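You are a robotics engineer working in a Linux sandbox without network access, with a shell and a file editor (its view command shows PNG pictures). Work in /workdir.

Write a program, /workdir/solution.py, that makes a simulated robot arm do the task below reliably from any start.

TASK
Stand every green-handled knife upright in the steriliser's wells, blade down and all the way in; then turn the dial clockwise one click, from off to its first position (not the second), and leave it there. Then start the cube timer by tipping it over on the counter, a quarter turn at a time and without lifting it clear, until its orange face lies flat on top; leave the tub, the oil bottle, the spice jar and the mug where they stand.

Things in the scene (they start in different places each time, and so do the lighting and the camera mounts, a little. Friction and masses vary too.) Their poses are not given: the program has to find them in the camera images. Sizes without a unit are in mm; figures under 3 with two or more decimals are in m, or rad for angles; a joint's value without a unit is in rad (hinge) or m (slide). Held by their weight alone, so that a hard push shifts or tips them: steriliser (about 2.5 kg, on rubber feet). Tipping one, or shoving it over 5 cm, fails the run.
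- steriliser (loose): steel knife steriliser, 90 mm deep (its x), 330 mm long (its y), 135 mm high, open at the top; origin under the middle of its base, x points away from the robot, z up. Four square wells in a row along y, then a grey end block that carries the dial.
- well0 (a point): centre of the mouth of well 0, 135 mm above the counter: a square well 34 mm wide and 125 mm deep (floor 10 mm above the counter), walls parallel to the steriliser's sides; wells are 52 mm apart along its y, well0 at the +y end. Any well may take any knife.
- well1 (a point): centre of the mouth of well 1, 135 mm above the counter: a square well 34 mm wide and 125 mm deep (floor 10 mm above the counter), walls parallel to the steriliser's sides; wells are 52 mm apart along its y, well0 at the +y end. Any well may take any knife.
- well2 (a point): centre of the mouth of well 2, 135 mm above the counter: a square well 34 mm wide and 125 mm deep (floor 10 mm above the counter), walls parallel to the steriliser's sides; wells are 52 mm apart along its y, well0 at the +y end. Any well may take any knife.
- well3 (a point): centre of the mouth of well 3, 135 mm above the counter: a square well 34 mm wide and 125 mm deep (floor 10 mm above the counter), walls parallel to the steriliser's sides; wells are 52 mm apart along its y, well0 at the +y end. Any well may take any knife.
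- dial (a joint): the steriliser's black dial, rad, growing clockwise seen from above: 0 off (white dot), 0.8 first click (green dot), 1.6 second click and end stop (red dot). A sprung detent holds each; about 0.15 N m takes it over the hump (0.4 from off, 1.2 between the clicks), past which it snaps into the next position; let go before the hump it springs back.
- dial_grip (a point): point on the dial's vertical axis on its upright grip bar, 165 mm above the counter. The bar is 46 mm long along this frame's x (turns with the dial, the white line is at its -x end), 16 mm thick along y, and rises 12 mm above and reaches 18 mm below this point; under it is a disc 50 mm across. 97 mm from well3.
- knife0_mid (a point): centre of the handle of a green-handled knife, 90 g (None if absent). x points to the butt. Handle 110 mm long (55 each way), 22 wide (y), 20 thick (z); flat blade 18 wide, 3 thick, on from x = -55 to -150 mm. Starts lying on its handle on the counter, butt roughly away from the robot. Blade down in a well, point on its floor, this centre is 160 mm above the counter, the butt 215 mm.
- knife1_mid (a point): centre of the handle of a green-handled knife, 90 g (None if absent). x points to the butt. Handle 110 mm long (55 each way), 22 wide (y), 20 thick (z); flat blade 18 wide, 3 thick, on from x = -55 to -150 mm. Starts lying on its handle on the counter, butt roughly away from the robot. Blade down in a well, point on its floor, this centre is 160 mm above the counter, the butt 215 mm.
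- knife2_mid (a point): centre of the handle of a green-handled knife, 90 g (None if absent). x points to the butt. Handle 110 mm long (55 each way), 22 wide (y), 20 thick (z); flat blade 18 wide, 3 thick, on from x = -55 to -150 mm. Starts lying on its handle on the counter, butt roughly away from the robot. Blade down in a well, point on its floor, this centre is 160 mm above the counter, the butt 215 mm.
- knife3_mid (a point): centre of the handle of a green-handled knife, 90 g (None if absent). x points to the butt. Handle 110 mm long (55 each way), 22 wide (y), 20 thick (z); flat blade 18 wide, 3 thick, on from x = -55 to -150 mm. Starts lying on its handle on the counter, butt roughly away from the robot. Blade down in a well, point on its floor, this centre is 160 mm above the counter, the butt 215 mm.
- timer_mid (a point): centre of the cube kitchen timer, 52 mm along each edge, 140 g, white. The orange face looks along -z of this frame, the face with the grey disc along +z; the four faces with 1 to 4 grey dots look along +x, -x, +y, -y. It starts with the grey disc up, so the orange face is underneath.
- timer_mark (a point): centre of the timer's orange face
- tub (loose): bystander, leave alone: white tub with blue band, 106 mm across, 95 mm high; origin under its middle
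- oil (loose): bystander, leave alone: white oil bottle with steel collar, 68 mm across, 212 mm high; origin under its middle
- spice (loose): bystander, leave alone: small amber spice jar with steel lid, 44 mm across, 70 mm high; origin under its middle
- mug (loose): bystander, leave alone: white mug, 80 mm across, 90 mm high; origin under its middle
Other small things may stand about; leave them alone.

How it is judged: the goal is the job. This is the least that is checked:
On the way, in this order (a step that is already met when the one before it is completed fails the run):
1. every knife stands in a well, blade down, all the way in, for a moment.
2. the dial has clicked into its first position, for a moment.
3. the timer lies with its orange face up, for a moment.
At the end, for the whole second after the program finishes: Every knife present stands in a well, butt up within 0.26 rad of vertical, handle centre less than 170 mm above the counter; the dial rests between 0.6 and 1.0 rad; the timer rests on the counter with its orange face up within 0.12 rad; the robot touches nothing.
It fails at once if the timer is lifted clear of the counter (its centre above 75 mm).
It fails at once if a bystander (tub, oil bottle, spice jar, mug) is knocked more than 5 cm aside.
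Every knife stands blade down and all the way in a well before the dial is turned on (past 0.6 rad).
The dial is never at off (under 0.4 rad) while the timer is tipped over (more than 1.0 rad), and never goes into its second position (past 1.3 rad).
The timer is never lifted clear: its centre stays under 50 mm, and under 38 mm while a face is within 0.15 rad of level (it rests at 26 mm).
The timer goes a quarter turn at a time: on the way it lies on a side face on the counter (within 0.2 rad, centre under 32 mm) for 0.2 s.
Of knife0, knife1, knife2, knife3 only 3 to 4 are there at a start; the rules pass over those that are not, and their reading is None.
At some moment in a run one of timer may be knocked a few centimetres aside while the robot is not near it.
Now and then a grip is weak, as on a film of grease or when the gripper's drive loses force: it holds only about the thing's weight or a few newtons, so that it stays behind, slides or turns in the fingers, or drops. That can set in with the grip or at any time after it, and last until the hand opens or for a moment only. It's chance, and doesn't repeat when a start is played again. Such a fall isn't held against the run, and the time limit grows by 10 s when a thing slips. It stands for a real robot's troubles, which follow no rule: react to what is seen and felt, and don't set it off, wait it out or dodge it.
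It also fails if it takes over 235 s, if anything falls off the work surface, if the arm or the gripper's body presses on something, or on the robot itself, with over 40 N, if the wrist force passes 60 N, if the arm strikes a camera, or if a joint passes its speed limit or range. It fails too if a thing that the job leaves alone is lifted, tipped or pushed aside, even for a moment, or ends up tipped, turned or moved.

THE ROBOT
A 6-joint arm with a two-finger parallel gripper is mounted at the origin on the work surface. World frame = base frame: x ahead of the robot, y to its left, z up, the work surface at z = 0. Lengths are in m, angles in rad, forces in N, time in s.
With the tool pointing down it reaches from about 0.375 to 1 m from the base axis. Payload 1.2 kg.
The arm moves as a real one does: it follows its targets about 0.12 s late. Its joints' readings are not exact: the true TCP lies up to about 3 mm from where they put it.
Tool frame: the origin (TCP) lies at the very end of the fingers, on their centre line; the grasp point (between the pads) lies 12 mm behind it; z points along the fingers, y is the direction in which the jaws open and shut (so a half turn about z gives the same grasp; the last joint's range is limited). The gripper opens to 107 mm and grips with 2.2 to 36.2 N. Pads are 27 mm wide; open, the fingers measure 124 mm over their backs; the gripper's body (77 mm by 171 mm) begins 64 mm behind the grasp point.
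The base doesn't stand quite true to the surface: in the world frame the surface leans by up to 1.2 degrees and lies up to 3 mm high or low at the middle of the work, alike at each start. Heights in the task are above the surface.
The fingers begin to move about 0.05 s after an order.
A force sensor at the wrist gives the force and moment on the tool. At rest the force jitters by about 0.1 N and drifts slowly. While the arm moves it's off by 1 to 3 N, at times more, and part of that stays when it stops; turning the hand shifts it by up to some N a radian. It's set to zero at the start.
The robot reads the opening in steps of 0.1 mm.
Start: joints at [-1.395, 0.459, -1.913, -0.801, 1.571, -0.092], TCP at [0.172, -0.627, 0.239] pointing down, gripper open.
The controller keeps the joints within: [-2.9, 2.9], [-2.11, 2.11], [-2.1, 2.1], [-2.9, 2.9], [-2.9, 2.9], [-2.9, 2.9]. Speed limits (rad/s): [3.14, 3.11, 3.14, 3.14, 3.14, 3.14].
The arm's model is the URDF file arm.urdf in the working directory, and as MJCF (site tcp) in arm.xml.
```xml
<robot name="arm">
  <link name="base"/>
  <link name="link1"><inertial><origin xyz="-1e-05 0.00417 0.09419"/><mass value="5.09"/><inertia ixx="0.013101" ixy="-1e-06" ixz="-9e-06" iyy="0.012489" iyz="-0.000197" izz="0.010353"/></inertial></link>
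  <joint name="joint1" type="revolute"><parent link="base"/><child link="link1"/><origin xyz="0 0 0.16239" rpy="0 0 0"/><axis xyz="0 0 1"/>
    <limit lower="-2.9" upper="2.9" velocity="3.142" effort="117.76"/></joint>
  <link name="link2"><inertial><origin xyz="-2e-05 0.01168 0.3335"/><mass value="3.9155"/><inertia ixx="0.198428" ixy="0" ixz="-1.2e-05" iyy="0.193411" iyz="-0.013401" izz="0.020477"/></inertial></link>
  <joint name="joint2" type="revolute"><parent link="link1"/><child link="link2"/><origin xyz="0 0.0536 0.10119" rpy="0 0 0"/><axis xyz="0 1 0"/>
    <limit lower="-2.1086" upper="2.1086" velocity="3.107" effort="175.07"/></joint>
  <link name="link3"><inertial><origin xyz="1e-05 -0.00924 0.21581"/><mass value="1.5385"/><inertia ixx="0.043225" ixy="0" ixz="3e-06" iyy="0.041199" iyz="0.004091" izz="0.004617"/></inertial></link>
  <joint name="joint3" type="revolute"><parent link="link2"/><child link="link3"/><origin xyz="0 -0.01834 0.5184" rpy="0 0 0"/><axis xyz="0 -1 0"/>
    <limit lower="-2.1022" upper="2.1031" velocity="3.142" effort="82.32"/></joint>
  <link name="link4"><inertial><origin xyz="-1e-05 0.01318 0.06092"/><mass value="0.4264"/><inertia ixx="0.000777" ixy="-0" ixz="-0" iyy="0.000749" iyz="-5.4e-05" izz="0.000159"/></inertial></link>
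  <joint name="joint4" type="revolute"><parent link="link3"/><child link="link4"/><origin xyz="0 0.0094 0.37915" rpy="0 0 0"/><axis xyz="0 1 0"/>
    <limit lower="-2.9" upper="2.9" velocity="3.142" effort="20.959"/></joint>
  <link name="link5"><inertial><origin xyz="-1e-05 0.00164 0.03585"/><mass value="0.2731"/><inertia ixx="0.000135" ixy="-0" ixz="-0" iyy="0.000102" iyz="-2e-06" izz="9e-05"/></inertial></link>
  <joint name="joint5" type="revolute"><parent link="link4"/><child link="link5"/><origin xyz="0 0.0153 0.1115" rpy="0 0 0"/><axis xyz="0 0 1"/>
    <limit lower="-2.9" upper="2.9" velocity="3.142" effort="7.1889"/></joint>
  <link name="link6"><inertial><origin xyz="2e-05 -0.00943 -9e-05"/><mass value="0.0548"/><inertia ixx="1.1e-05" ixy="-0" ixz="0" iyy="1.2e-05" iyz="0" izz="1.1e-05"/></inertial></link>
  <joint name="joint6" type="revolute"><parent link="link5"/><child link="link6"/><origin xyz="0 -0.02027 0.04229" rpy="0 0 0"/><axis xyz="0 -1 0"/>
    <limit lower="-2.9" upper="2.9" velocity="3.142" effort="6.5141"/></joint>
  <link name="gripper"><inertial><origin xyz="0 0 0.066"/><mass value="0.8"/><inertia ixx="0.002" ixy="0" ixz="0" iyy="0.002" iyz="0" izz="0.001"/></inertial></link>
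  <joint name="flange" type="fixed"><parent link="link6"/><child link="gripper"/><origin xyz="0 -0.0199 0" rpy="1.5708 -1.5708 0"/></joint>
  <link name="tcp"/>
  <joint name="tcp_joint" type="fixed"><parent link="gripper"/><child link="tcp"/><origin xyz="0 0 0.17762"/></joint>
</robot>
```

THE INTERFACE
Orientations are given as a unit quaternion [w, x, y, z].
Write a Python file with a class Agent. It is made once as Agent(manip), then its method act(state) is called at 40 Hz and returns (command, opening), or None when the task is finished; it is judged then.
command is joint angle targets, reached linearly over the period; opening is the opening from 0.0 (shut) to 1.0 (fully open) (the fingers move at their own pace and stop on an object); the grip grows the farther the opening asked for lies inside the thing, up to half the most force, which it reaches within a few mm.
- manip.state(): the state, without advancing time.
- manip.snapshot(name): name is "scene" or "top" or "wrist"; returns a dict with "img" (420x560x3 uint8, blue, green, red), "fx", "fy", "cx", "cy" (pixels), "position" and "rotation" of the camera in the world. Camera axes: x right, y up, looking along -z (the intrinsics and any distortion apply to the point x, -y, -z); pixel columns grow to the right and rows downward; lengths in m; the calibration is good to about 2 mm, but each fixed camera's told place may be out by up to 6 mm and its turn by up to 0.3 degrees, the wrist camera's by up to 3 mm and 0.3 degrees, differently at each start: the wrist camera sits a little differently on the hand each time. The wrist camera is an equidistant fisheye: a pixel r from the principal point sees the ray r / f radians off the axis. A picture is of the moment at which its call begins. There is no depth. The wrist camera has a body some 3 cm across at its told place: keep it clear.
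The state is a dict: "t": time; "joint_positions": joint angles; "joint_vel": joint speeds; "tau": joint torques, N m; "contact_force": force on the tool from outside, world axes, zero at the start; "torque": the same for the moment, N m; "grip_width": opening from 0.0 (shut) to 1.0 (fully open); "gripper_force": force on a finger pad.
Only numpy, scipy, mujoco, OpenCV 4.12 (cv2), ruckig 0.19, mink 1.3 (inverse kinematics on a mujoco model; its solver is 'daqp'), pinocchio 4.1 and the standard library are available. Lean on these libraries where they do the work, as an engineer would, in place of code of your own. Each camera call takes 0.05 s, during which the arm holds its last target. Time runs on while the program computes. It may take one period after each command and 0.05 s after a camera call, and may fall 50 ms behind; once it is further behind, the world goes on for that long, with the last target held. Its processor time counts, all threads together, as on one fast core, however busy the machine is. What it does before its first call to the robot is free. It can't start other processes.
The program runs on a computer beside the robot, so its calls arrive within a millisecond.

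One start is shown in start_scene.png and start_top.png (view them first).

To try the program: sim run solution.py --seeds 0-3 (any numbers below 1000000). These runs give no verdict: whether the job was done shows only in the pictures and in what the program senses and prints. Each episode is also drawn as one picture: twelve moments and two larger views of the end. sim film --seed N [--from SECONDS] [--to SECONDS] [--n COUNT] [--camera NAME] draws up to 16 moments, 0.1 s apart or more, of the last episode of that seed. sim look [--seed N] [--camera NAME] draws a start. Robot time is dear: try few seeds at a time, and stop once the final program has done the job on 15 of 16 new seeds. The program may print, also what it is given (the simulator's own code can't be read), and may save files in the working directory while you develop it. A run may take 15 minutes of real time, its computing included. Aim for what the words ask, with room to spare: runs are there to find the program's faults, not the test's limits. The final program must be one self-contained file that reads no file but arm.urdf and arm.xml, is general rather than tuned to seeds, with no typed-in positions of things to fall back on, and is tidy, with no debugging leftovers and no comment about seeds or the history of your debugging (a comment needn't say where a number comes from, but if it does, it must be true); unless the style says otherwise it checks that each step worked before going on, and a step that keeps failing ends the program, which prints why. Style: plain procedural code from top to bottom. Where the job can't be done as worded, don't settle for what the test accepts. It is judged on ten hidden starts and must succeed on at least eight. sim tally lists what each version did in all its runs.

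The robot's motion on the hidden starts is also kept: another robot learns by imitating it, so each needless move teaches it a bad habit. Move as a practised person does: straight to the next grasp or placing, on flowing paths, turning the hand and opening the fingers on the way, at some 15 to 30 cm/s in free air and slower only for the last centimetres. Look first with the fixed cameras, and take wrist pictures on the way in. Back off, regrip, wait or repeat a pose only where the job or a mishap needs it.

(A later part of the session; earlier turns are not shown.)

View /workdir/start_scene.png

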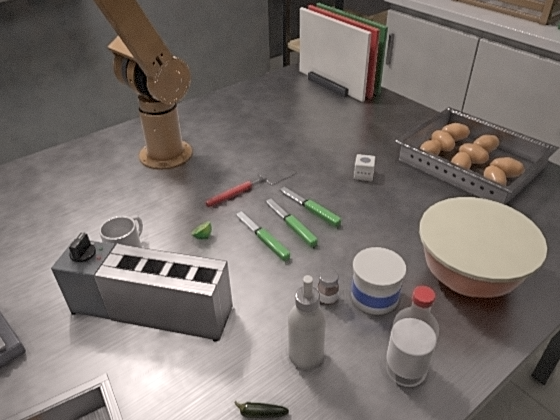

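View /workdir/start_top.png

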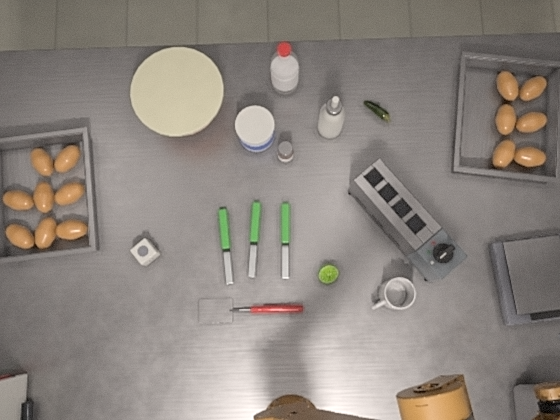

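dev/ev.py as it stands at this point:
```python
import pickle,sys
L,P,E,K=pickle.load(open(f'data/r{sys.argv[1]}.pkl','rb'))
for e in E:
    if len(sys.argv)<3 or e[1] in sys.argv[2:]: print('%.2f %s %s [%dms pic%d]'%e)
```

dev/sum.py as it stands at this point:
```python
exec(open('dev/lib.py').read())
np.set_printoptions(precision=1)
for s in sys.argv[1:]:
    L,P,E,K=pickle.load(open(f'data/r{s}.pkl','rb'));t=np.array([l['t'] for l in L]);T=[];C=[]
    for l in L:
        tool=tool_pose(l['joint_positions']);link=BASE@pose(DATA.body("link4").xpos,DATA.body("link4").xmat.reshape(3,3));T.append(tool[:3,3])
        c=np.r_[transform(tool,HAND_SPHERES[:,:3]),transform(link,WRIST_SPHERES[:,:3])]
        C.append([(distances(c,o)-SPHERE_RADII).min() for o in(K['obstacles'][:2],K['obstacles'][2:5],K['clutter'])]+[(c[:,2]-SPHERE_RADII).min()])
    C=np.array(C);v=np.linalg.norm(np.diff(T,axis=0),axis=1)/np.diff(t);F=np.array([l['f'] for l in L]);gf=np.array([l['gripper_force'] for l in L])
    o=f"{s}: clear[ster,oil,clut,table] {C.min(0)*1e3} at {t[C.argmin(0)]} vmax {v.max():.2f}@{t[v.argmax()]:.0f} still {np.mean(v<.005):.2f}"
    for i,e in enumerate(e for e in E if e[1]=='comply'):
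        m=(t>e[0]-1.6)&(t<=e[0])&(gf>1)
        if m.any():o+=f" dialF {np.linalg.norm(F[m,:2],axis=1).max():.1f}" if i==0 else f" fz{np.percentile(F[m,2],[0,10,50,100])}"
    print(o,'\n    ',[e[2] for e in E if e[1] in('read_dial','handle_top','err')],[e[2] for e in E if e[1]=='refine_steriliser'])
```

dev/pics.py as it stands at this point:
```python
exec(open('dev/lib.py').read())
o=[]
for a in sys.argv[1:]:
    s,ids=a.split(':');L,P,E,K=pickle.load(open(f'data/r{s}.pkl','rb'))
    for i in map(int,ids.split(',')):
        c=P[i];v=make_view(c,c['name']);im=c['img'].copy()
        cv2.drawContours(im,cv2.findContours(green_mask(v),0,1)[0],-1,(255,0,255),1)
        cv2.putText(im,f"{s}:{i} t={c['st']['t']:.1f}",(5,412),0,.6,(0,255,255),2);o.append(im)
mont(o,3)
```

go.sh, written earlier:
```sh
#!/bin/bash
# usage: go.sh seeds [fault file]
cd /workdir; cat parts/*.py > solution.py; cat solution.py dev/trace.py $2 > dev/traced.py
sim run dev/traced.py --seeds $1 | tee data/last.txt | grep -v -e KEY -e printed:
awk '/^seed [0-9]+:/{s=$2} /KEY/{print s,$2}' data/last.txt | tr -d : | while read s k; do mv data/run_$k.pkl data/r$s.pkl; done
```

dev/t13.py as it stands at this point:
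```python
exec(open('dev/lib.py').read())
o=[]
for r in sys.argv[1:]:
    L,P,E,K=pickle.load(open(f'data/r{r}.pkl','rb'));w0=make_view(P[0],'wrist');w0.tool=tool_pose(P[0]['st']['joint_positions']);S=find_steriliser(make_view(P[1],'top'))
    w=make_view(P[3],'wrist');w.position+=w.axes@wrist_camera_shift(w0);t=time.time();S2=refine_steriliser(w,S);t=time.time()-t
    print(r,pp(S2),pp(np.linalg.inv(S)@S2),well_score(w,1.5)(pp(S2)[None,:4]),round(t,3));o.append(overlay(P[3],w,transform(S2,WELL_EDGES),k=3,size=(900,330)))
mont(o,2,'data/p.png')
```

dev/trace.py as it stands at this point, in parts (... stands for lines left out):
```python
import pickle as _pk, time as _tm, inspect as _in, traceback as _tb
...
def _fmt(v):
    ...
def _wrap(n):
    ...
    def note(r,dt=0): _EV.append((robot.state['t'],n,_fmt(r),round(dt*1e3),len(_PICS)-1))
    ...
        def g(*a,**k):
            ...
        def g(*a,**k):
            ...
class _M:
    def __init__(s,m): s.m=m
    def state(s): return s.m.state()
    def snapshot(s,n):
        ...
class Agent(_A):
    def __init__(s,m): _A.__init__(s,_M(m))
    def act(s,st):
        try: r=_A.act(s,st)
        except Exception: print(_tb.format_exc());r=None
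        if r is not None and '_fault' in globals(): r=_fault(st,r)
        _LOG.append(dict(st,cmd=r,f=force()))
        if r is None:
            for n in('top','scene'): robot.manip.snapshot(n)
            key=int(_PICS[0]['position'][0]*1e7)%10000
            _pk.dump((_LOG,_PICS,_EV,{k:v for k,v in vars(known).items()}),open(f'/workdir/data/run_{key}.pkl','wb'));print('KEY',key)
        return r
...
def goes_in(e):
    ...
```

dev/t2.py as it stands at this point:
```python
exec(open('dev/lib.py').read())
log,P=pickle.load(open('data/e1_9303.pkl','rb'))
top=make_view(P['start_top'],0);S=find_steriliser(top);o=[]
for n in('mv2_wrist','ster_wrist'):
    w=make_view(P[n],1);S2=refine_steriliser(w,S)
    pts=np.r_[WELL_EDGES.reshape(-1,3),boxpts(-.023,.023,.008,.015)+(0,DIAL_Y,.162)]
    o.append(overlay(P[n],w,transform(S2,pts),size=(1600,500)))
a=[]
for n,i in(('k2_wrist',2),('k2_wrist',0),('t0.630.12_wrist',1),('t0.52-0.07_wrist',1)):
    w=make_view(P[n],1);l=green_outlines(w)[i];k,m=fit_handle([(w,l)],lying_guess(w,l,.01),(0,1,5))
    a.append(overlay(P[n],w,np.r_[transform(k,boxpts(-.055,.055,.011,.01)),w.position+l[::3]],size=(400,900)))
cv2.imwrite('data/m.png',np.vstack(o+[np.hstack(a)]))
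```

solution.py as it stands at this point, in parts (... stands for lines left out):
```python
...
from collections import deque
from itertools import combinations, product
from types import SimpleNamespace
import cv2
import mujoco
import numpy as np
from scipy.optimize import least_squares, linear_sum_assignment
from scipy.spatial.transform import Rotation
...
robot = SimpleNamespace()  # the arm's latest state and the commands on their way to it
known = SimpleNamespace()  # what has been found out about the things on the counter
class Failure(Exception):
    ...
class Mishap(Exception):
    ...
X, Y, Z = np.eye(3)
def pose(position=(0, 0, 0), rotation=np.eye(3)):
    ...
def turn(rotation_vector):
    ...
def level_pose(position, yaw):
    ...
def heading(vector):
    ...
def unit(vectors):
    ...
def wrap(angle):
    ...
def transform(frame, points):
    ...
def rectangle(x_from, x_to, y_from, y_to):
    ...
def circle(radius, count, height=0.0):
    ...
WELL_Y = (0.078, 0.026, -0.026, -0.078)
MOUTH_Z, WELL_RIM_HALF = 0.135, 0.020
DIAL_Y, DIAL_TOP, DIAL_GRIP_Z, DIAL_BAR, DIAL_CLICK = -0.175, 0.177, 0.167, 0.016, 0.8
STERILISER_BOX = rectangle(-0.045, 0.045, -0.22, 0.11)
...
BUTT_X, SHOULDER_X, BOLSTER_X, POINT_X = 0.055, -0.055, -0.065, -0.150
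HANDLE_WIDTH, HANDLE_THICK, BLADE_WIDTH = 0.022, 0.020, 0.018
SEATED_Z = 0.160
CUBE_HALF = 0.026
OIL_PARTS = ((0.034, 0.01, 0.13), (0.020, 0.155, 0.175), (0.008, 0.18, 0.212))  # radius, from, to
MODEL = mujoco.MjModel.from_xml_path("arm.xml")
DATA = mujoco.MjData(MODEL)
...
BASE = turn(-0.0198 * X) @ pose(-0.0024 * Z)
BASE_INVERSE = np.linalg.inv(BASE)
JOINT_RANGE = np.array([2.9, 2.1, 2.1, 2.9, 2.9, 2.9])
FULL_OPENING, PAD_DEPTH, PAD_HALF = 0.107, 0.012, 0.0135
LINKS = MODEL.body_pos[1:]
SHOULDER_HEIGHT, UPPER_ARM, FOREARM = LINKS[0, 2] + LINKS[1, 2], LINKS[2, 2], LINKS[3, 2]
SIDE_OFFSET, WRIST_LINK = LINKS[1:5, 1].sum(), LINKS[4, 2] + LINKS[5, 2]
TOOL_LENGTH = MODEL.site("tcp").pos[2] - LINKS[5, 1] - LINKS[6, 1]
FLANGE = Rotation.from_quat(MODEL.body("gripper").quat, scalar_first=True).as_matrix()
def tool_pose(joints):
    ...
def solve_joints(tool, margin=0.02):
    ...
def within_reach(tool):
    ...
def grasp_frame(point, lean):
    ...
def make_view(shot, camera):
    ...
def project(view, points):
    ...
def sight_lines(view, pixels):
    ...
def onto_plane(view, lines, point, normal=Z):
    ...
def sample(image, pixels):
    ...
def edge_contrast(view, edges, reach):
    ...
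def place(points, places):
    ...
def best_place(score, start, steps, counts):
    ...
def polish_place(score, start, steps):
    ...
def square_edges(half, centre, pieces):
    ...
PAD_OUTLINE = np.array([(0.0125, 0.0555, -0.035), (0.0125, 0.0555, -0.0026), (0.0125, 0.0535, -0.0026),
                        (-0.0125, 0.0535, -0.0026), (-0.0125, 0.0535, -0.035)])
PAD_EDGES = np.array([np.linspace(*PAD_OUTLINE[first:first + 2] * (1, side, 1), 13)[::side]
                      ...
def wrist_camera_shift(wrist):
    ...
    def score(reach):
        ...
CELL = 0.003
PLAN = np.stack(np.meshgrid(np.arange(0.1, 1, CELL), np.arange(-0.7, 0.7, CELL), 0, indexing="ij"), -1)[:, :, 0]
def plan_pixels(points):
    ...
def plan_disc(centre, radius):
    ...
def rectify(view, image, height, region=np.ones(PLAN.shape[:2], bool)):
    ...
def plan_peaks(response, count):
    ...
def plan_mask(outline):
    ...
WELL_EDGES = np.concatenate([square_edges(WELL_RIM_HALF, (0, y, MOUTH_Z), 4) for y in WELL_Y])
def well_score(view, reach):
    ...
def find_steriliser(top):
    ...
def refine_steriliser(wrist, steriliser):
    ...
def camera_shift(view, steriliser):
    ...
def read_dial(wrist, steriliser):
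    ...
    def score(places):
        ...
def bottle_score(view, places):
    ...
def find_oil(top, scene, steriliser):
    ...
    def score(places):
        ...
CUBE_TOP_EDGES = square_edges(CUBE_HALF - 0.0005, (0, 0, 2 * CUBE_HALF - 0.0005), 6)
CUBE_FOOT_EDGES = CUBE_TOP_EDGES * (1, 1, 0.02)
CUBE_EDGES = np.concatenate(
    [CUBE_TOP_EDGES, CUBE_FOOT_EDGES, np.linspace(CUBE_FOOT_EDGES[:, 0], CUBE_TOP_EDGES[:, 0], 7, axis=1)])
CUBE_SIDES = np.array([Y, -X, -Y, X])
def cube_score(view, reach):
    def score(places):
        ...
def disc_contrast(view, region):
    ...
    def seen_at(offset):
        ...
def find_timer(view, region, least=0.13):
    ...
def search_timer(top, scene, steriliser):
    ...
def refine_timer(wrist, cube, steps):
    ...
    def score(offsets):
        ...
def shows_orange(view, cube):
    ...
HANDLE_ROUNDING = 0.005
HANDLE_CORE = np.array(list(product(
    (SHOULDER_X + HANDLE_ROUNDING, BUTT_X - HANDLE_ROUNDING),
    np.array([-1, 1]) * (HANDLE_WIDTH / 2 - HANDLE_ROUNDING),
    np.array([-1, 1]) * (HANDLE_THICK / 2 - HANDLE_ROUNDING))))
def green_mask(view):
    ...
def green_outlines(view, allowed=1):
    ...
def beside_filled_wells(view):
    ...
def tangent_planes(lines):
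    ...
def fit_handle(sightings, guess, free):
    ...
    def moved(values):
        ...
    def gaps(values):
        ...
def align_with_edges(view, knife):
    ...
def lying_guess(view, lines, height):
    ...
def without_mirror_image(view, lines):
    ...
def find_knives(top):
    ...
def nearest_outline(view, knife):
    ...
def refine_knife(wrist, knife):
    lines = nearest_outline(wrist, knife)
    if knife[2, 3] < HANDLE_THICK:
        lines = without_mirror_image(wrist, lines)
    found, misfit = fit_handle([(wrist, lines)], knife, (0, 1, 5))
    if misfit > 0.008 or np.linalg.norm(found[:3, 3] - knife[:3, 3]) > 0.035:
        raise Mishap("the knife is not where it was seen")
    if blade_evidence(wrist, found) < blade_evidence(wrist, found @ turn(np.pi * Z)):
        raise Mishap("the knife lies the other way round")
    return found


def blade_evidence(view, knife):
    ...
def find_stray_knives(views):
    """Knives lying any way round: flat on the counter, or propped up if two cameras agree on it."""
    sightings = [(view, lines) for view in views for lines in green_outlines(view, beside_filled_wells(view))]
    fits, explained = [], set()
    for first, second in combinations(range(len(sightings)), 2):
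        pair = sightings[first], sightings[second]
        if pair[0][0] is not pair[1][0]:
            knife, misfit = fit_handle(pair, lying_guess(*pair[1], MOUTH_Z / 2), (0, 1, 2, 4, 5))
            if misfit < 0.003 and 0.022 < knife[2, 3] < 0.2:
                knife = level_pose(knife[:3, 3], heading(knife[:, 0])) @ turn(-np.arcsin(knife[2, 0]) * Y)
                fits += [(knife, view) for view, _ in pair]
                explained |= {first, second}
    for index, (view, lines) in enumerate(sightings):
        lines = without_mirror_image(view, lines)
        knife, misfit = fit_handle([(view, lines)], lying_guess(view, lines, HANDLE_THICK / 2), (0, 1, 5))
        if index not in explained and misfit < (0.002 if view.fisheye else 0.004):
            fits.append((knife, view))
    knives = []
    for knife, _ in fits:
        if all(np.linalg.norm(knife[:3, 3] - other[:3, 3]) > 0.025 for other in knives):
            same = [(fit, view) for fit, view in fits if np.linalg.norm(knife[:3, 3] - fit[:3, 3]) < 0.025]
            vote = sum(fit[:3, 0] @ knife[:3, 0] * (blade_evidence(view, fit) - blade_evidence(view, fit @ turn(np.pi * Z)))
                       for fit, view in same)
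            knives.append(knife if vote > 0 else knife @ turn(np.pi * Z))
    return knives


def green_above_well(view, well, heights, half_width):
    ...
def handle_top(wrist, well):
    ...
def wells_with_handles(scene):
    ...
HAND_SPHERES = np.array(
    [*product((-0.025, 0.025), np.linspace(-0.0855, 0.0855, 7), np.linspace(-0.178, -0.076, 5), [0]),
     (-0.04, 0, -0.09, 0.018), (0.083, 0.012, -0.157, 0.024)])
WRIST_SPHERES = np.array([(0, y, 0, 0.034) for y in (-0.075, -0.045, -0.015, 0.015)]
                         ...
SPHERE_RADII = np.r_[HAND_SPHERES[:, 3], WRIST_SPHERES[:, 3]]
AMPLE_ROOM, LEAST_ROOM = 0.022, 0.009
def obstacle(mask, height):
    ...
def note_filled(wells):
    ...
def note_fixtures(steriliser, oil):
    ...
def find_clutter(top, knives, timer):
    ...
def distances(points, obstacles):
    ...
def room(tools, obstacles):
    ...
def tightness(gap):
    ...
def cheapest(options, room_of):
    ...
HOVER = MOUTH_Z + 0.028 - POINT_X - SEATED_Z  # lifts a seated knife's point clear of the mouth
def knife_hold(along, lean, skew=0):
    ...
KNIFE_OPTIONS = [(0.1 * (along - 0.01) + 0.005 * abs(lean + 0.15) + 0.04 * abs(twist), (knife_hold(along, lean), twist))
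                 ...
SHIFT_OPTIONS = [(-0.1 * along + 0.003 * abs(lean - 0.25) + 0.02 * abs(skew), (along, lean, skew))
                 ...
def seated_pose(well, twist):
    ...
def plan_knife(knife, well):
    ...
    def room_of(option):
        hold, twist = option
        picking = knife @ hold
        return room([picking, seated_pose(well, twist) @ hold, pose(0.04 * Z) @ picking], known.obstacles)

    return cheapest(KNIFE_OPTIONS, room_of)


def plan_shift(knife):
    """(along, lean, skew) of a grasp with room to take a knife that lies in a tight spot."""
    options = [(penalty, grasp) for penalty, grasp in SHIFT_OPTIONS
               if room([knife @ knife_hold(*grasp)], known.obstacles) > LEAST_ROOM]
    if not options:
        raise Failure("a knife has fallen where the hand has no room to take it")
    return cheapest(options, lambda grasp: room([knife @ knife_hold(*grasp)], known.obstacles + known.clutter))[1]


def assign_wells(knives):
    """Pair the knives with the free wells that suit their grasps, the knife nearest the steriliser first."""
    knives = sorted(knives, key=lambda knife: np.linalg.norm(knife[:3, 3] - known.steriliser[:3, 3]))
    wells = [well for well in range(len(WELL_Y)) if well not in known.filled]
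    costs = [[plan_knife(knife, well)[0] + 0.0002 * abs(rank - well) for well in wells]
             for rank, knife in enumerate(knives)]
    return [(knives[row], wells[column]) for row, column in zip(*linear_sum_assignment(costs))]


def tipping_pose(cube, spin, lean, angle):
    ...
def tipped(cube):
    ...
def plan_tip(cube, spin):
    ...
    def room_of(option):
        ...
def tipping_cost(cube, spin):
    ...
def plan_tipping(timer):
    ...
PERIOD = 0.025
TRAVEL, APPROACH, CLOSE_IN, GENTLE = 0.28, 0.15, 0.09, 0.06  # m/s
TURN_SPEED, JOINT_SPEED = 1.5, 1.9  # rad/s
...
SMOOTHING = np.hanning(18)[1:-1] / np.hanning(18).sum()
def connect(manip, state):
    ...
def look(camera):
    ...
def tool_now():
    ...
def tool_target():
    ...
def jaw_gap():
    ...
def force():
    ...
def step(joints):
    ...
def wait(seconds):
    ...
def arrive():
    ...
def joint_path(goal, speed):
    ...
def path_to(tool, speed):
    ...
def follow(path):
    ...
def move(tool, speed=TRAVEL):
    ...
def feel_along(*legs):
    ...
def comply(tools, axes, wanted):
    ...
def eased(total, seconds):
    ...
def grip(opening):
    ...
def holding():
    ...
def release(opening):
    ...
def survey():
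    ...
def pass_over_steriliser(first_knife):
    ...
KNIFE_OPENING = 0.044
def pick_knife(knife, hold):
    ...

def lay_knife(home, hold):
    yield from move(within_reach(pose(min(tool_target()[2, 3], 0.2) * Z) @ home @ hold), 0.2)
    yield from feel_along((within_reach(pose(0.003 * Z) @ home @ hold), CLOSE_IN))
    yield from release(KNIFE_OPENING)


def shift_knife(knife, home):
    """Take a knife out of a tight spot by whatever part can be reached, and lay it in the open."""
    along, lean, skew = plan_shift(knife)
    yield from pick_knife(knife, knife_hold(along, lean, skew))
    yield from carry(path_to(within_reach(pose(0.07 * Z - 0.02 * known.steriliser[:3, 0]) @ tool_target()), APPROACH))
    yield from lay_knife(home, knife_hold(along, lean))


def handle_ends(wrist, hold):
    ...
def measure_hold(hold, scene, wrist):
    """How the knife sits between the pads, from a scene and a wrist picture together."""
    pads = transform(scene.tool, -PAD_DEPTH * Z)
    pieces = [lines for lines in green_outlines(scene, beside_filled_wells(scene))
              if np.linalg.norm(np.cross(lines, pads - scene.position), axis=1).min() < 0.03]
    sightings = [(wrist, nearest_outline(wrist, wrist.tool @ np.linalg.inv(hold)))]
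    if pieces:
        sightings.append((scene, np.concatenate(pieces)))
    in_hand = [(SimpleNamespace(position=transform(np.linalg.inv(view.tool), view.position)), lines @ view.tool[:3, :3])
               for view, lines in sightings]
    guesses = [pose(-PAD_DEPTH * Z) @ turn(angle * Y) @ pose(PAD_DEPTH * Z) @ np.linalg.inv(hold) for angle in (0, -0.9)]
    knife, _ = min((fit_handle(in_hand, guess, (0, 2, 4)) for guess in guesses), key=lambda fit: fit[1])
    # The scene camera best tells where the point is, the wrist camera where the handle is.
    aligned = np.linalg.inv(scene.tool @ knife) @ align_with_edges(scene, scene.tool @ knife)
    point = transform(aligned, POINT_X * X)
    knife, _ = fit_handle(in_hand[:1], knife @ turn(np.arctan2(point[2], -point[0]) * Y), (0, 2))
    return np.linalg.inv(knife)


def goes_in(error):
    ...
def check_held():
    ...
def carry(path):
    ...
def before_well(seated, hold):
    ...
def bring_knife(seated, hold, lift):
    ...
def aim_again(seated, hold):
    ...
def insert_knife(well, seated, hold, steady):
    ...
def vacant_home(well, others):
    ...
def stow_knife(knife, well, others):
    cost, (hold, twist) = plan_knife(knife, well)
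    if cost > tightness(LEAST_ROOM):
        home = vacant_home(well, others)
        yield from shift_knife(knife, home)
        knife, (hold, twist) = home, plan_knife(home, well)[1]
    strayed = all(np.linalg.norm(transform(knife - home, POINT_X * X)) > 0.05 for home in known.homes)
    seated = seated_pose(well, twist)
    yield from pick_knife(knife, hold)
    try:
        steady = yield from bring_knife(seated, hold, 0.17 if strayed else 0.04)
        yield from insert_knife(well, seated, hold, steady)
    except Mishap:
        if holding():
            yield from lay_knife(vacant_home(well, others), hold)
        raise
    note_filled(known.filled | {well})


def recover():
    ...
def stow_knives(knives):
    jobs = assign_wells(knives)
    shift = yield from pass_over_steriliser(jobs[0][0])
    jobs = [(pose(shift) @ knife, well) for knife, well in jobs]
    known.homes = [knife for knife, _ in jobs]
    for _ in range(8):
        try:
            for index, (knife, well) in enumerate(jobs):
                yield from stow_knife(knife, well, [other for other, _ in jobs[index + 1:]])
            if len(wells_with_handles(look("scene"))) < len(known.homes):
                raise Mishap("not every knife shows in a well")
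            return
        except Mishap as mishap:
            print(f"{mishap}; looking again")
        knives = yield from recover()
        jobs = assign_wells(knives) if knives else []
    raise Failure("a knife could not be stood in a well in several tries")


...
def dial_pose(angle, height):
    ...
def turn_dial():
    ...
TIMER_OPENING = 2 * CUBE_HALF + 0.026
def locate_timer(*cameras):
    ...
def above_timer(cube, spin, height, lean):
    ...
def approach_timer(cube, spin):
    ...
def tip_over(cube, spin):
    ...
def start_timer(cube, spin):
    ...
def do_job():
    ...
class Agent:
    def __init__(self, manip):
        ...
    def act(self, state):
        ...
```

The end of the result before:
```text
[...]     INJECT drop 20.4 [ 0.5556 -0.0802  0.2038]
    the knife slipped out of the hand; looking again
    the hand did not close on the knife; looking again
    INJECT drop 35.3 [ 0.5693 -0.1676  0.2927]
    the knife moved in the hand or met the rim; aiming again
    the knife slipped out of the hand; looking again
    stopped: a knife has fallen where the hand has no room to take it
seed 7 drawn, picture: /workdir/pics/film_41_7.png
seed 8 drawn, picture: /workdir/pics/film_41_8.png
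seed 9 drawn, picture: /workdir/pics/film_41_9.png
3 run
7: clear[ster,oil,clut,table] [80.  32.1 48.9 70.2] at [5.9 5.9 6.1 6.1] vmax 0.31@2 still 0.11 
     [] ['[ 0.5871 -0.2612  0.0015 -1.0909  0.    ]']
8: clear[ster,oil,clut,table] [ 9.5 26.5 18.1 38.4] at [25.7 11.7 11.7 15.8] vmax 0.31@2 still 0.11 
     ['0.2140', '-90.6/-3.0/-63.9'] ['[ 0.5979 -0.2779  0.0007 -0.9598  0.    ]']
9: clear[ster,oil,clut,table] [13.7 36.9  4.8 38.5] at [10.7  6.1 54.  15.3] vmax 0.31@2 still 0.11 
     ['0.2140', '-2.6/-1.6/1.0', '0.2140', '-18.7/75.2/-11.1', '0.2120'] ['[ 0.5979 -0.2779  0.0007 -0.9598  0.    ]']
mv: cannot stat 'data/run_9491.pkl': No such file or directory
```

```bash
cd /workdir; sed -i "s/key=int(_PICS\[0\]\['position'\]\[0\]\*1e7)%10000/key=int(_PICS[1]['position'][0]*1e9)%1000000/" dev/trace.py; for s in 7 8; do python dev/ev.py $s find_stray_knives refine_knife plan_shift measure_hold grip assign_wells| cut -c1-260; done; python -c "
import cv2,numpy as np
cv2.imwrite('data/p.png',np.vstack([cv2.imread(f'pics/film_41_{s}.png')[675:] for s in(7,8,9)]))"
```

View /workdir/data/p.png

```text
0.00 assign_wells (([0.5336 0.0056 0.01   0.1188 0.    ], 0), ([0.5586 0.0775 0.01   0.156  0.    ], 1), ([0.5678 0.2445 0.01   0.0318 0.    ], 2)) [11ms pic2]
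4.88 refine_knife [0.5356 0.0047 0.01   0.1095 0.    ] [4ms pic4]
6.13 grip None [0ms pic4]
8.53 find_stray_knives ([ 0.5926 -0.077   0.0283  2.9073  0.3982], [0.5668 0.2425 0.01   0.0313 0.    ], [0.5588 0.0776 0.01   0.1693 0.    ]) [127ms pic9]
8.53 assign_wells (([ 0.5926 -0.077   0.0283  2.9073  0.3982], 0), ([0.5588 0.0776 0.01   0.1693 0.    ], 1), ([0.5668 0.2425 0.01   0.0313 0.    ], 2)) [48ms pic9]
0.00 assign_wells (([0.5597 0.0108 0.01   0.0886 0.    ], 0), ([ 0.5249  0.0815  0.01   -0.1432  0.    ], 1), ([0.5236 0.1687 0.01   0.091  0.    ], 2), ([0.5407 0.2464 0.01   0.1253 0.    ], 3)) [90ms pic2]
5.01 refine_knife [0.556  0.0059 0.01   0.0845 0.    ] [4ms pic4]
6.26 grip None [0ms pic4]
8.86 find_stray_knives ([ 0.6022 -0.1034  0.01   -0.2866  0.    ], [0.5196 0.163  0.01   0.1004 0.    ], [0.5354 0.2399 0.01   0.1306 0.    ], [ 0.5172  0.0779  0.01   -0.1548  0.    ]) [103ms pic9]
8.86 assign_wells (([ 0.6022 -0.1034  0.01   -0.2866  0.    ], 0), ([ 0.5172  0.0779  0.01   -0.1548  0.    ], 1), ([0.5196 0.163  0.01   0.1004 0.    ], 2), ([0.5354 0.2399 0.01   0.1306 0.    ], 3)) [112ms pic9]
10.28 refine_knife [ 0.6036 -0.1036  0.01   -0.2859  0.    ] [0ms pic10]
11.53 grip None [0ms pic10]
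17.83 refine_knife [ 0.5213  0.0764  0.01   -0.1466  0.    ] [4ms pic15]
19.08 grip None [0ms pic15]
22.28 find_stray_knives ([ 0.5765 -0.1672  0.0274 -0.6659  0.2866], [0.5195 0.1629 0.01   0.0924 0.    ], [0.5355 0.2403 0.01   0.1229 0.    ]) [84ms pic20]
22.28 assign_wells (([ 0.5765 -0.1672  0.0274 -0.6659  0.2866], 1), ([0.5195 0.1629 0.01   0.0924 0.    ], 2), ([0.5355 0.2403 0.01   0.1229 0.    ], 3)) [127ms pic20]
23.86 refine_knife [ 0.5785 -0.1741  0.0291 -0.7826  0.2847] [4ms pic21]
25.28 grip None [0ms pic21]
26.18 find_stray_knives ([ 0.58   -0.169   0.01   -0.6588  0.    ], [0.5196 0.1632 0.01   0.1082 0.    ], [0.5357 0.24   0.01   0.1272 0.    ]) [70ms pic24]
26.18 assign_wells (([ 0.58   -0.169   0.01   -0.6588  0.    ], 1), ([0.5196 0.1632 0.01   0.1082 0.    ], 2), ([0.5357 0.24   0.01   0.1272 0.    ], 3)) [125ms pic24]
26.18 plan_shift (-0.0200, 0.5000, 0) [20ms pic24]
27.17 refine_knife [ 0.5823 -0.1708  0.01   -0.663   0.    ] [4ms pic25]
28.42 grip None [0ms pic25]
32.22 refine_knife [ 0.5151  0.0759  0.01   -0.1372  0.    ] [7ms pic26]
33.47 grip None [0ms pic26]
35.57 measure_hold [-0.0074  0.     -0.1179  3.1416  1.3217] [20ms pic30]
37.32 find_stray_knives ([0.5198 0.1629 0.01   0.1025 0.    ], [0.5358 0.2404 0.01   0.1211 0.    ]) [55ms pic33]
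40.29 find_stray_knives ([0.5373 0.2414 0.01   0.1422 0.    ], [0.522  0.1647 0.01   0.0896 0.    ], [ 0.4389 -0.2431  0.01   -2.6213  0.    ]) [95ms pic36]
40.29 assign_wells (([ 0.4389 -0.2431  0.01   -2.6213  0.    ], 1), ([0.522  0.1647 0.01   0.0896 0.    ], 2), ([0.5373 0.2414 0.01   0.1422 0.    ], 3)) [178ms pic36]
```

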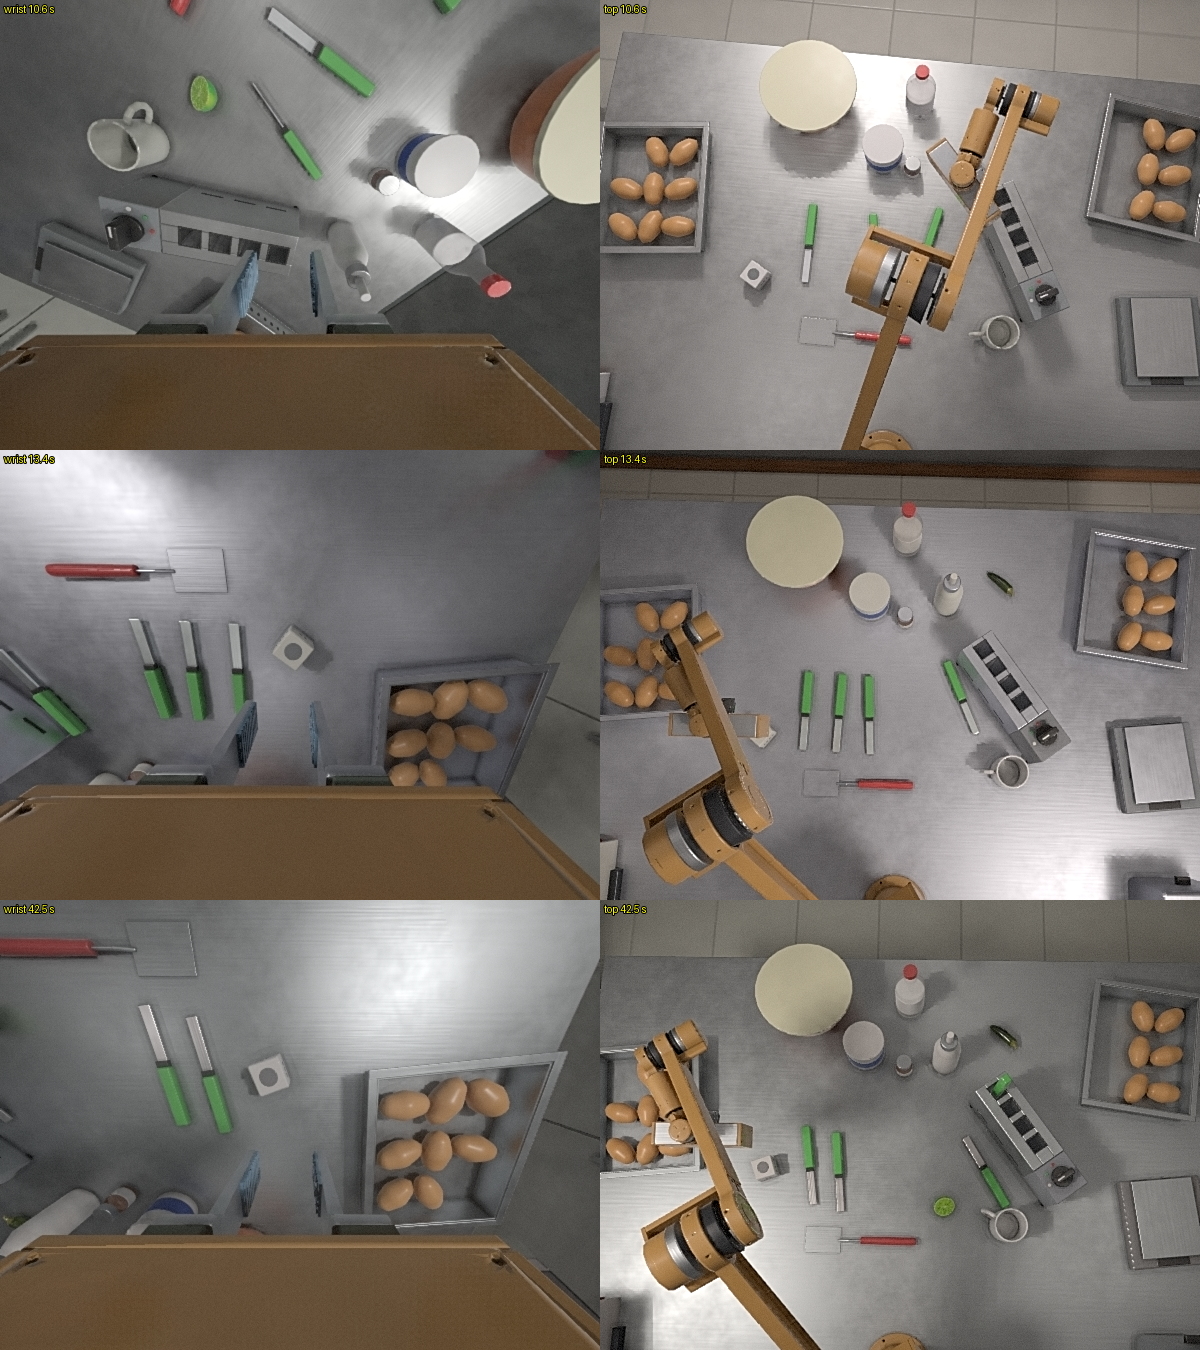

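```bash
cd /workdir; python - <<'E'
exec(open('dev/ed.py').read())
sub('b','0.022 < knife[2, 3] < 0.2','0.05 < knife[2, 3] < 0.2')
sub('b','blade_evidence(wrist, found) < blade_evidence(wrist, found @ turn(np.pi * Z))','blade_evidence(wrist, found) + 0.4 < blade_evidence(wrist, found @ turn(np.pi * Z))')
span('c','def plan_shift','def assign_wells','''def tall_clutter():
    """Upright clutter taken to be as tall as the tub, for grasps in places that were not meant for them."""
    return [(0.095, known.clutter[0][1])]


def plan_shift(knife):
    """(along, lean, skew) of a grasp with room to take a knife that lies in a tight spot, or None."""
    options = [(penalty, grasp) for penalty, grasp in SHIFT_OPTIONS
               if room([knife @ knife_hold(*grasp)], known.obstacles) > LEAST_ROOM]
    return cheapest(options, lambda grasp: room([knife @ knife_hold(*grasp)], known.obstacles + tall_clutter()))[1]


''')
sub('e','''def shift_knife(knife, home):
    """Take a knife out of a tight spot by whatever part can be reached, and lay it in the open."""
    along, lean, skew = plan_shift(knife)
''','''def drag_knife(knife, home):
    """Slide a knife towards the open counter with the edge of the shut fingertips on its handle."""
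    spot = level_pose(transform(knife, (-0.015, 0, HANDLE_THICK / 2 + 0.002)), heading(known.steriliser[:, 0]))
    tools = [spot @ turn((np.pi - lean) * Y) @ pose(-PAD_HALF * X) for lean in (0.6, 0.8, 0.3)]
    tool = max(tools, key=lambda option: room([option], known.obstacles))
    if room([tool], known.obstacles) < LEAST_ROOM:
        raise Failure("a knife has fallen where the hand has no room to get at it")
    robot.opening = 0
    yield from move(within_reach(pose(0.14 * Z) @ tool))
    yield from feel_along((pose(0.025 * Z) @ tool, APPROACH), (tool, GENTLE / 2))
    way = unit((home - knife)[:3, 3] * (1, 1, 0))
    yield from comply([pose(part * way) @ tool for part in np.r_[np.zeros(20), eased(0.07, 1.5)]], Z, 4 * Z)


def shift_knife(knife, home):
    """Take a knife out of a tight spot by whatever part can be reached, and lay it in the open."""
    grasp = plan_shift(knife)
    if grasp is None:
        yield from drag_knife(knife, home)
        raise Mishap("the knife had to be dragged out of a tight spot")
    along, lean, skew = grasp
''')
span('e','    if cost > tightness(LEAST_ROOM)','    seated = seated_pose(well, twist)','''    strayed = all(np.linalg.norm(transform(knife - home, POINT_X * X)) > 0.05 for home in known.homes)
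    if cost > tightness(LEAST_ROOM) or (strayed and room([knife @ hold], tall_clutter()) < LEAST_ROOM):
        home = vacant_home(well, others)
        yield from shift_knife(knife, home)
        knife, (hold, twist), strayed = home, plan_knife(home, well)[1], False
''')
sub('e','''(0, 2))
    return np.linalg.inv(knife)''','''(0, 2))
    along, _, across = transform(np.linalg.inv(knife), -PAD_DEPTH * Z)
    if abs(along) > BUTT_X + 0.02 or abs(across) > 0.03:
        raise Mishap("the handle is not seen between the pads")
    return np.linalg.inv(knife)''')
sub('e','    for _ in range(8):\n        try','    for _ in range(10):\n        try')
E
dev/go.sh 7,8,9 dev/f_drop.py; python dev/sum.py 7 8 9
```

```text
seed 7: ran (62.81 s, 0.98 s of it while the program computed)
  peaks (forces smoothed over 0.04 s; joint_speed as a share of its limit): {'wrist_N': 7.86, 'joint_speed': 0.74}
    INJECT drop 6.9 [ 0.5579 -0.0225  0.0939]
    the knife slipped out of the hand; looking again
    INJECT drop 20.3 [ 0.5724 -0.0644  0.2002]
    the knife slipped out of the hand; looking again
    the knife slipped out of the hand; looking again
    done: 3 knives in the wells, dial at its first click, timer orange face up
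seed 8: ran (92.3 s, 1.3 s of it while the program computed)
  peaks (forces smoothed over 0.04 s; joint_speed as a share of its limit): {'wrist_N': 7.08, 'joint_speed': 0.7}
    INJECT drop 6.8 [ 0.5769 -0.0319  0.0964]
    the knife slipped out of the hand; looking again
    INJECT drop 28.0 [ 0.4881 -0.0941  0.2022]
    the knife slipped out of the hand; looking again
    INJECT drop 39.5 [ 0.5418 -0.1412  0.2915]
    the handle is not seen between the pads; looking again
    the knife moved in the hand or met the rim; aiming again
    done: 4 knives in the wells, dial at its first click, timer orange face up
seed 9: ran (126.99 s, 1.67 s of it while the program computed)
  peaks (forces smoothed over 0.04 s; joint_speed as a share of its limit): {'wrist_N': 14.29, 'joint_speed': 0.75}
    INJECT drop 7.0 [ 0.5771 -0.0255  0.095 ]
    the knife slipped out of the hand; looking again
    INJECT drop 17.3 [ 0.5957 -0.0945  0.2052]
    the knife slipped out of the hand; looking again
    the knife moved in the hand or met the rim; aiming again
    the knife moved in the hand or met the rim; aiming again
    the knife moved in the hand or met the rim; aiming again
    the knife moved in the hand or met the rim; aiming again
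    the knife keeps catching on the well's rim; looking again
    INJECT drop 47.9 [ 0.6123 -0.1469  0.2913]
    the handle is not seen between the pads; looking again
    the knife had to be dragged out of a tight spot; looking again
    the orange face is not up yet; tipping the timer again
    the orange face is not up yet; tipping the timer again
    the orange face is not up yet; tipping the timer again
    the orange face is not up yet; tipping the timer again
    stopped: the timer does not tip onto its last face
seed 7 drawn, picture: /workdir/pics/film_44_7.png
seed 8 drawn, picture: /workdir/pics/film_44_8.png
seed 9 drawn, picture: /workdir/pics/film_44_9.png
3 run
7: clear[ster,oil,clut,table] [20.3 29.6 20.1 48. ] at [15.7 11.1 18.9 58.3] vmax 0.31@2 still 0.11 dialF 4.5 fz[-1.9 -0.3  1.9  4.4] fz[-0.6  1.1  3.7  7.8] 
     ['0.2140', '0.2140', '0.2140', '0.7000'] ['[ 0.5871 -0.261   0.0017 -1.0909  0.    ]']
8: clear[ster,oil,clut,table] [26.3 28.4 11.  48.2] at [23.3  6.1 32.8 87.8] vmax 0.31@2 still 0.11 dialF 4.1 fz[-0.3  0.9  2.8  6.4] fz[-0.3  2.2  4.2  7.2] 
     ['0.2120', '-9.9/-6.3/0.9', '-7.5/-4.7/-0.2', '5.5/2.4/0.7', '0.2160', '0.2160', '0.2140', '0.7500'] ['[ 0.5657 -0.2496  0.0004 -0.9573  0.    ]']
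9: clear[ster,oil,clut,table] [23.4 36.9  5.6 21.9] at [ 72.5   6.1  57.9 117.6] vmax 0.31@2 still 0.12 dialF 1.9 fz[-0.7 -0.4  0.5  1.2] fz[-1.1  0.3  1.9  7.1] fz[-0.9  1.6  3.4  7.1] fz[-1.8  1.5  2.8  6.7] fz[-1.7  1.5  3.2  7. ] fz[-2.   1.2  3.3  6.3] 
     ['10.4/4.7/1.1', '-22.4/-11.9/1.4', '-15.4/-7.7/1.2', '5.2/1.8/0.9', '-3.9/-1.6/0.3', '-2.8/-0.9/0.9', '25.4/9.6/2.0', '-13.2/-6.4/-1.5', '13.0/6.3/0.8', '-15.1/-7.1/-0.3', '6.5/2.7/1.2', '0.1/-0.3/1.1', '0.2140', '0.2140', '0.2140', '1.0/0.5/0.8', '0.2140', '0.7500'] ['[ 0.5978 -0.2778  0.0009 -0.9598  0.    ]']
```

```bash
cd /workdir; cp data/r9.pkl data/rI.pkl; python dev/ev.py 9 | awk '($1>17 && $1<46)' | grep -v -e assign -e goes_in| cut -c1-150; python dev/ev.py 9 | sed -n '/read_dial/,$p' | grep -e timer -e orange -e plan; python - <<'E'
import pickle,os
L,P,E,K=pickle.load(open(f'data/r9.pkl','rb'));i=[e[4] for e in E if e[1]=='measure_hold'];print(i)
os.system(f'python dev/pics.py 9:{i[0]-4},{i[0]-3},{i[0]},{i[1]},{i[1]-1},{i[3]-1}')
E
python -c "
import cv2,numpy as np
a=cv2.imread('pics/film_44_9.png')[675:];cv2.imwrite('data/p.png',np.vstack([cv2.imread('data/m.png'),cv2.resize(a,None,fx=1.4,fy=1.4)]))"
```

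View /workdir/data/p.png

```text
19.32 wells_with_handles set() [4ms pic16]
19.32 find_stray_knives ([ 0.5256  0.0787  0.01   -0.2275  0.    ], [0.5195 0.1631 0.01   0.0903 0.    ], [0.5357 0.2405 0.01   0.1412 0.    ], [ 0.65
19.32 plan_shift (-0.1300, 0.2500, 0) [21ms pic16]
21.10 refine_knife [ 0.6529 -0.1562  0.01   -0.1285  0.    ] [0ms pic17]
22.10 feel_along True [0ms pic17]
22.48 grip None [0ms pic17]
24.95 feel_along True [0ms pic17]
26.02 refine_knife [0.5525 0.0045 0.01   0.0935 0.    ] [0ms pic18]
27.02 feel_along True [0ms pic18]
27.30 grip None [0ms pic18]
27.30 handle_ends [150. 349.] [0ms pic19]
28.10 handle_ends [151. 350.] [4ms pic20]
29.23 handle_ends [148. 350.] [0ms pic21]
29.23 measure_hold [ 0.0102  0.     -0.007   3.1416 -0.1202] [20ms pic22]
29.23 err 10.4/4.7/1.1 [0ms pic0]
29.73 measure_hold [ 0.0086  0.     -0.0005  3.1416  0.052 ] [16ms pic24]
29.73 err -22.4/-11.9/1.4 [0ms pic0]
30.38 measure_hold [0.0089 0.     0.0013 3.1416 0.1253] [20ms pic26]
30.38 err -15.4/-7.7/1.2 [0ms pic0]
30.98 measure_hold [0.0083 0.     0.0014 3.1416 0.0829] [24ms pic28]
30.98 err 5.2/1.8/0.9 [0ms pic0]
31.90 feel_along False [0ms pic28]
32.50 measure_hold [0.0085 0.     0.0016 3.1416 0.1051] [23ms pic30]
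32.50 err -3.9/-1.6/0.3 [0ms pic0]
33.42 feel_along False [0ms pic30]
34.02 measure_hold [0.0079 0.     0.0018 3.1416 0.0631] [23ms pic32]
34.02 err -2.8/-0.9/0.9 [0ms pic0]
34.98 feel_along False [0ms pic32]
35.58 measure_hold [0.0072 0.     0.0016 3.1416 0.0128] [24ms pic34]
35.58 err 25.4/9.6/2.0 [0ms pic0]
36.27 measure_hold [0.0077 0.     0.0033 3.1416 0.093 ] [21ms pic36]
36.27 err -13.2/-6.4/-1.5 [0ms pic0]
36.85 measure_hold [0.0073 0.     0.001  3.1416 0.0144] [24ms pic38]
36.85 err 13.0/6.3/0.8 [0ms pic0]
37.42 measure_hold [0.0078 0.     0.0036 3.1416 0.1066] [16ms pic40]
37.42 err -15.1/-7.1/-0.3 [0ms pic0]
38.00 measure_hold [0.0073 0.     0.0024 3.1416 0.0571] [20ms pic42]
38.00 err 6.5/2.7/1.2 [0ms pic0]
38.90 feel_along False [0ms pic42]
43.10 feel_along True [0ms pic42]
44.17 wells_with_handles set() [8ms pic45]
44.17 find_stray_knives ([0.5372 0.2406 0.01   0.1314 0.    ], [0.5543 0.0047 0.01   0.0915 0.    ], [0.5227 0.1643 0.01   0.0813 0.    ], [ 0.5223  0
44.95 refine_knife [0.5539 0.0047 0.01   0.0933 0.    ] [0ms pic46]
45.95 feel_along True [0ms pic46]
100.72 find_timer [0.4756 0.3444 0.     0.3667 0.    ] [28ms pic82]
100.72 plan_tipping ([ 0.4756  0.3444  0.     -1.204   0.    ], 3.1416) [107ms pic82]
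104.12 find_timer [0.4784 0.3448 0.     0.3577 0.    ] [32ms pic83]
108.12 find_timer None [32ms pic84]
108.12 refine_timer [ 0.4985  0.2909  0.     -1.213   0.    ] [4ms pic84]
111.57 shows_orange False [0ms pic85]
111.57 refine_timer [ 0.5194  0.2349  0.     -1.213   0.    ] [4ms pic85]
111.57 shows_orange False [0ms pic85]
116.07 shows_orange False [0ms pic86]
116.07 refine_timer [ 0.5401  0.1795  0.     -1.213   0.    ] [8ms pic86]
116.07 shows_orange False [0ms pic86]
120.54 shows_orange False [0ms pic87]
120.54 refine_timer [ 0.5609  0.1239  0.     -1.213   0.    ] [8ms pic87]
120.54 shows_orange False [0ms pic87]
125.02 shows_orange False [0ms pic88]
125.02 refine_timer [ 0.5812  0.0697  0.     -1.213   0.    ] [8ms pic88]
125.02 shows_orange False [0ms pic88]
[22, 24, 26, 28, 30, 32, 34, 36, 38, 40, 42, 62, 78]
```

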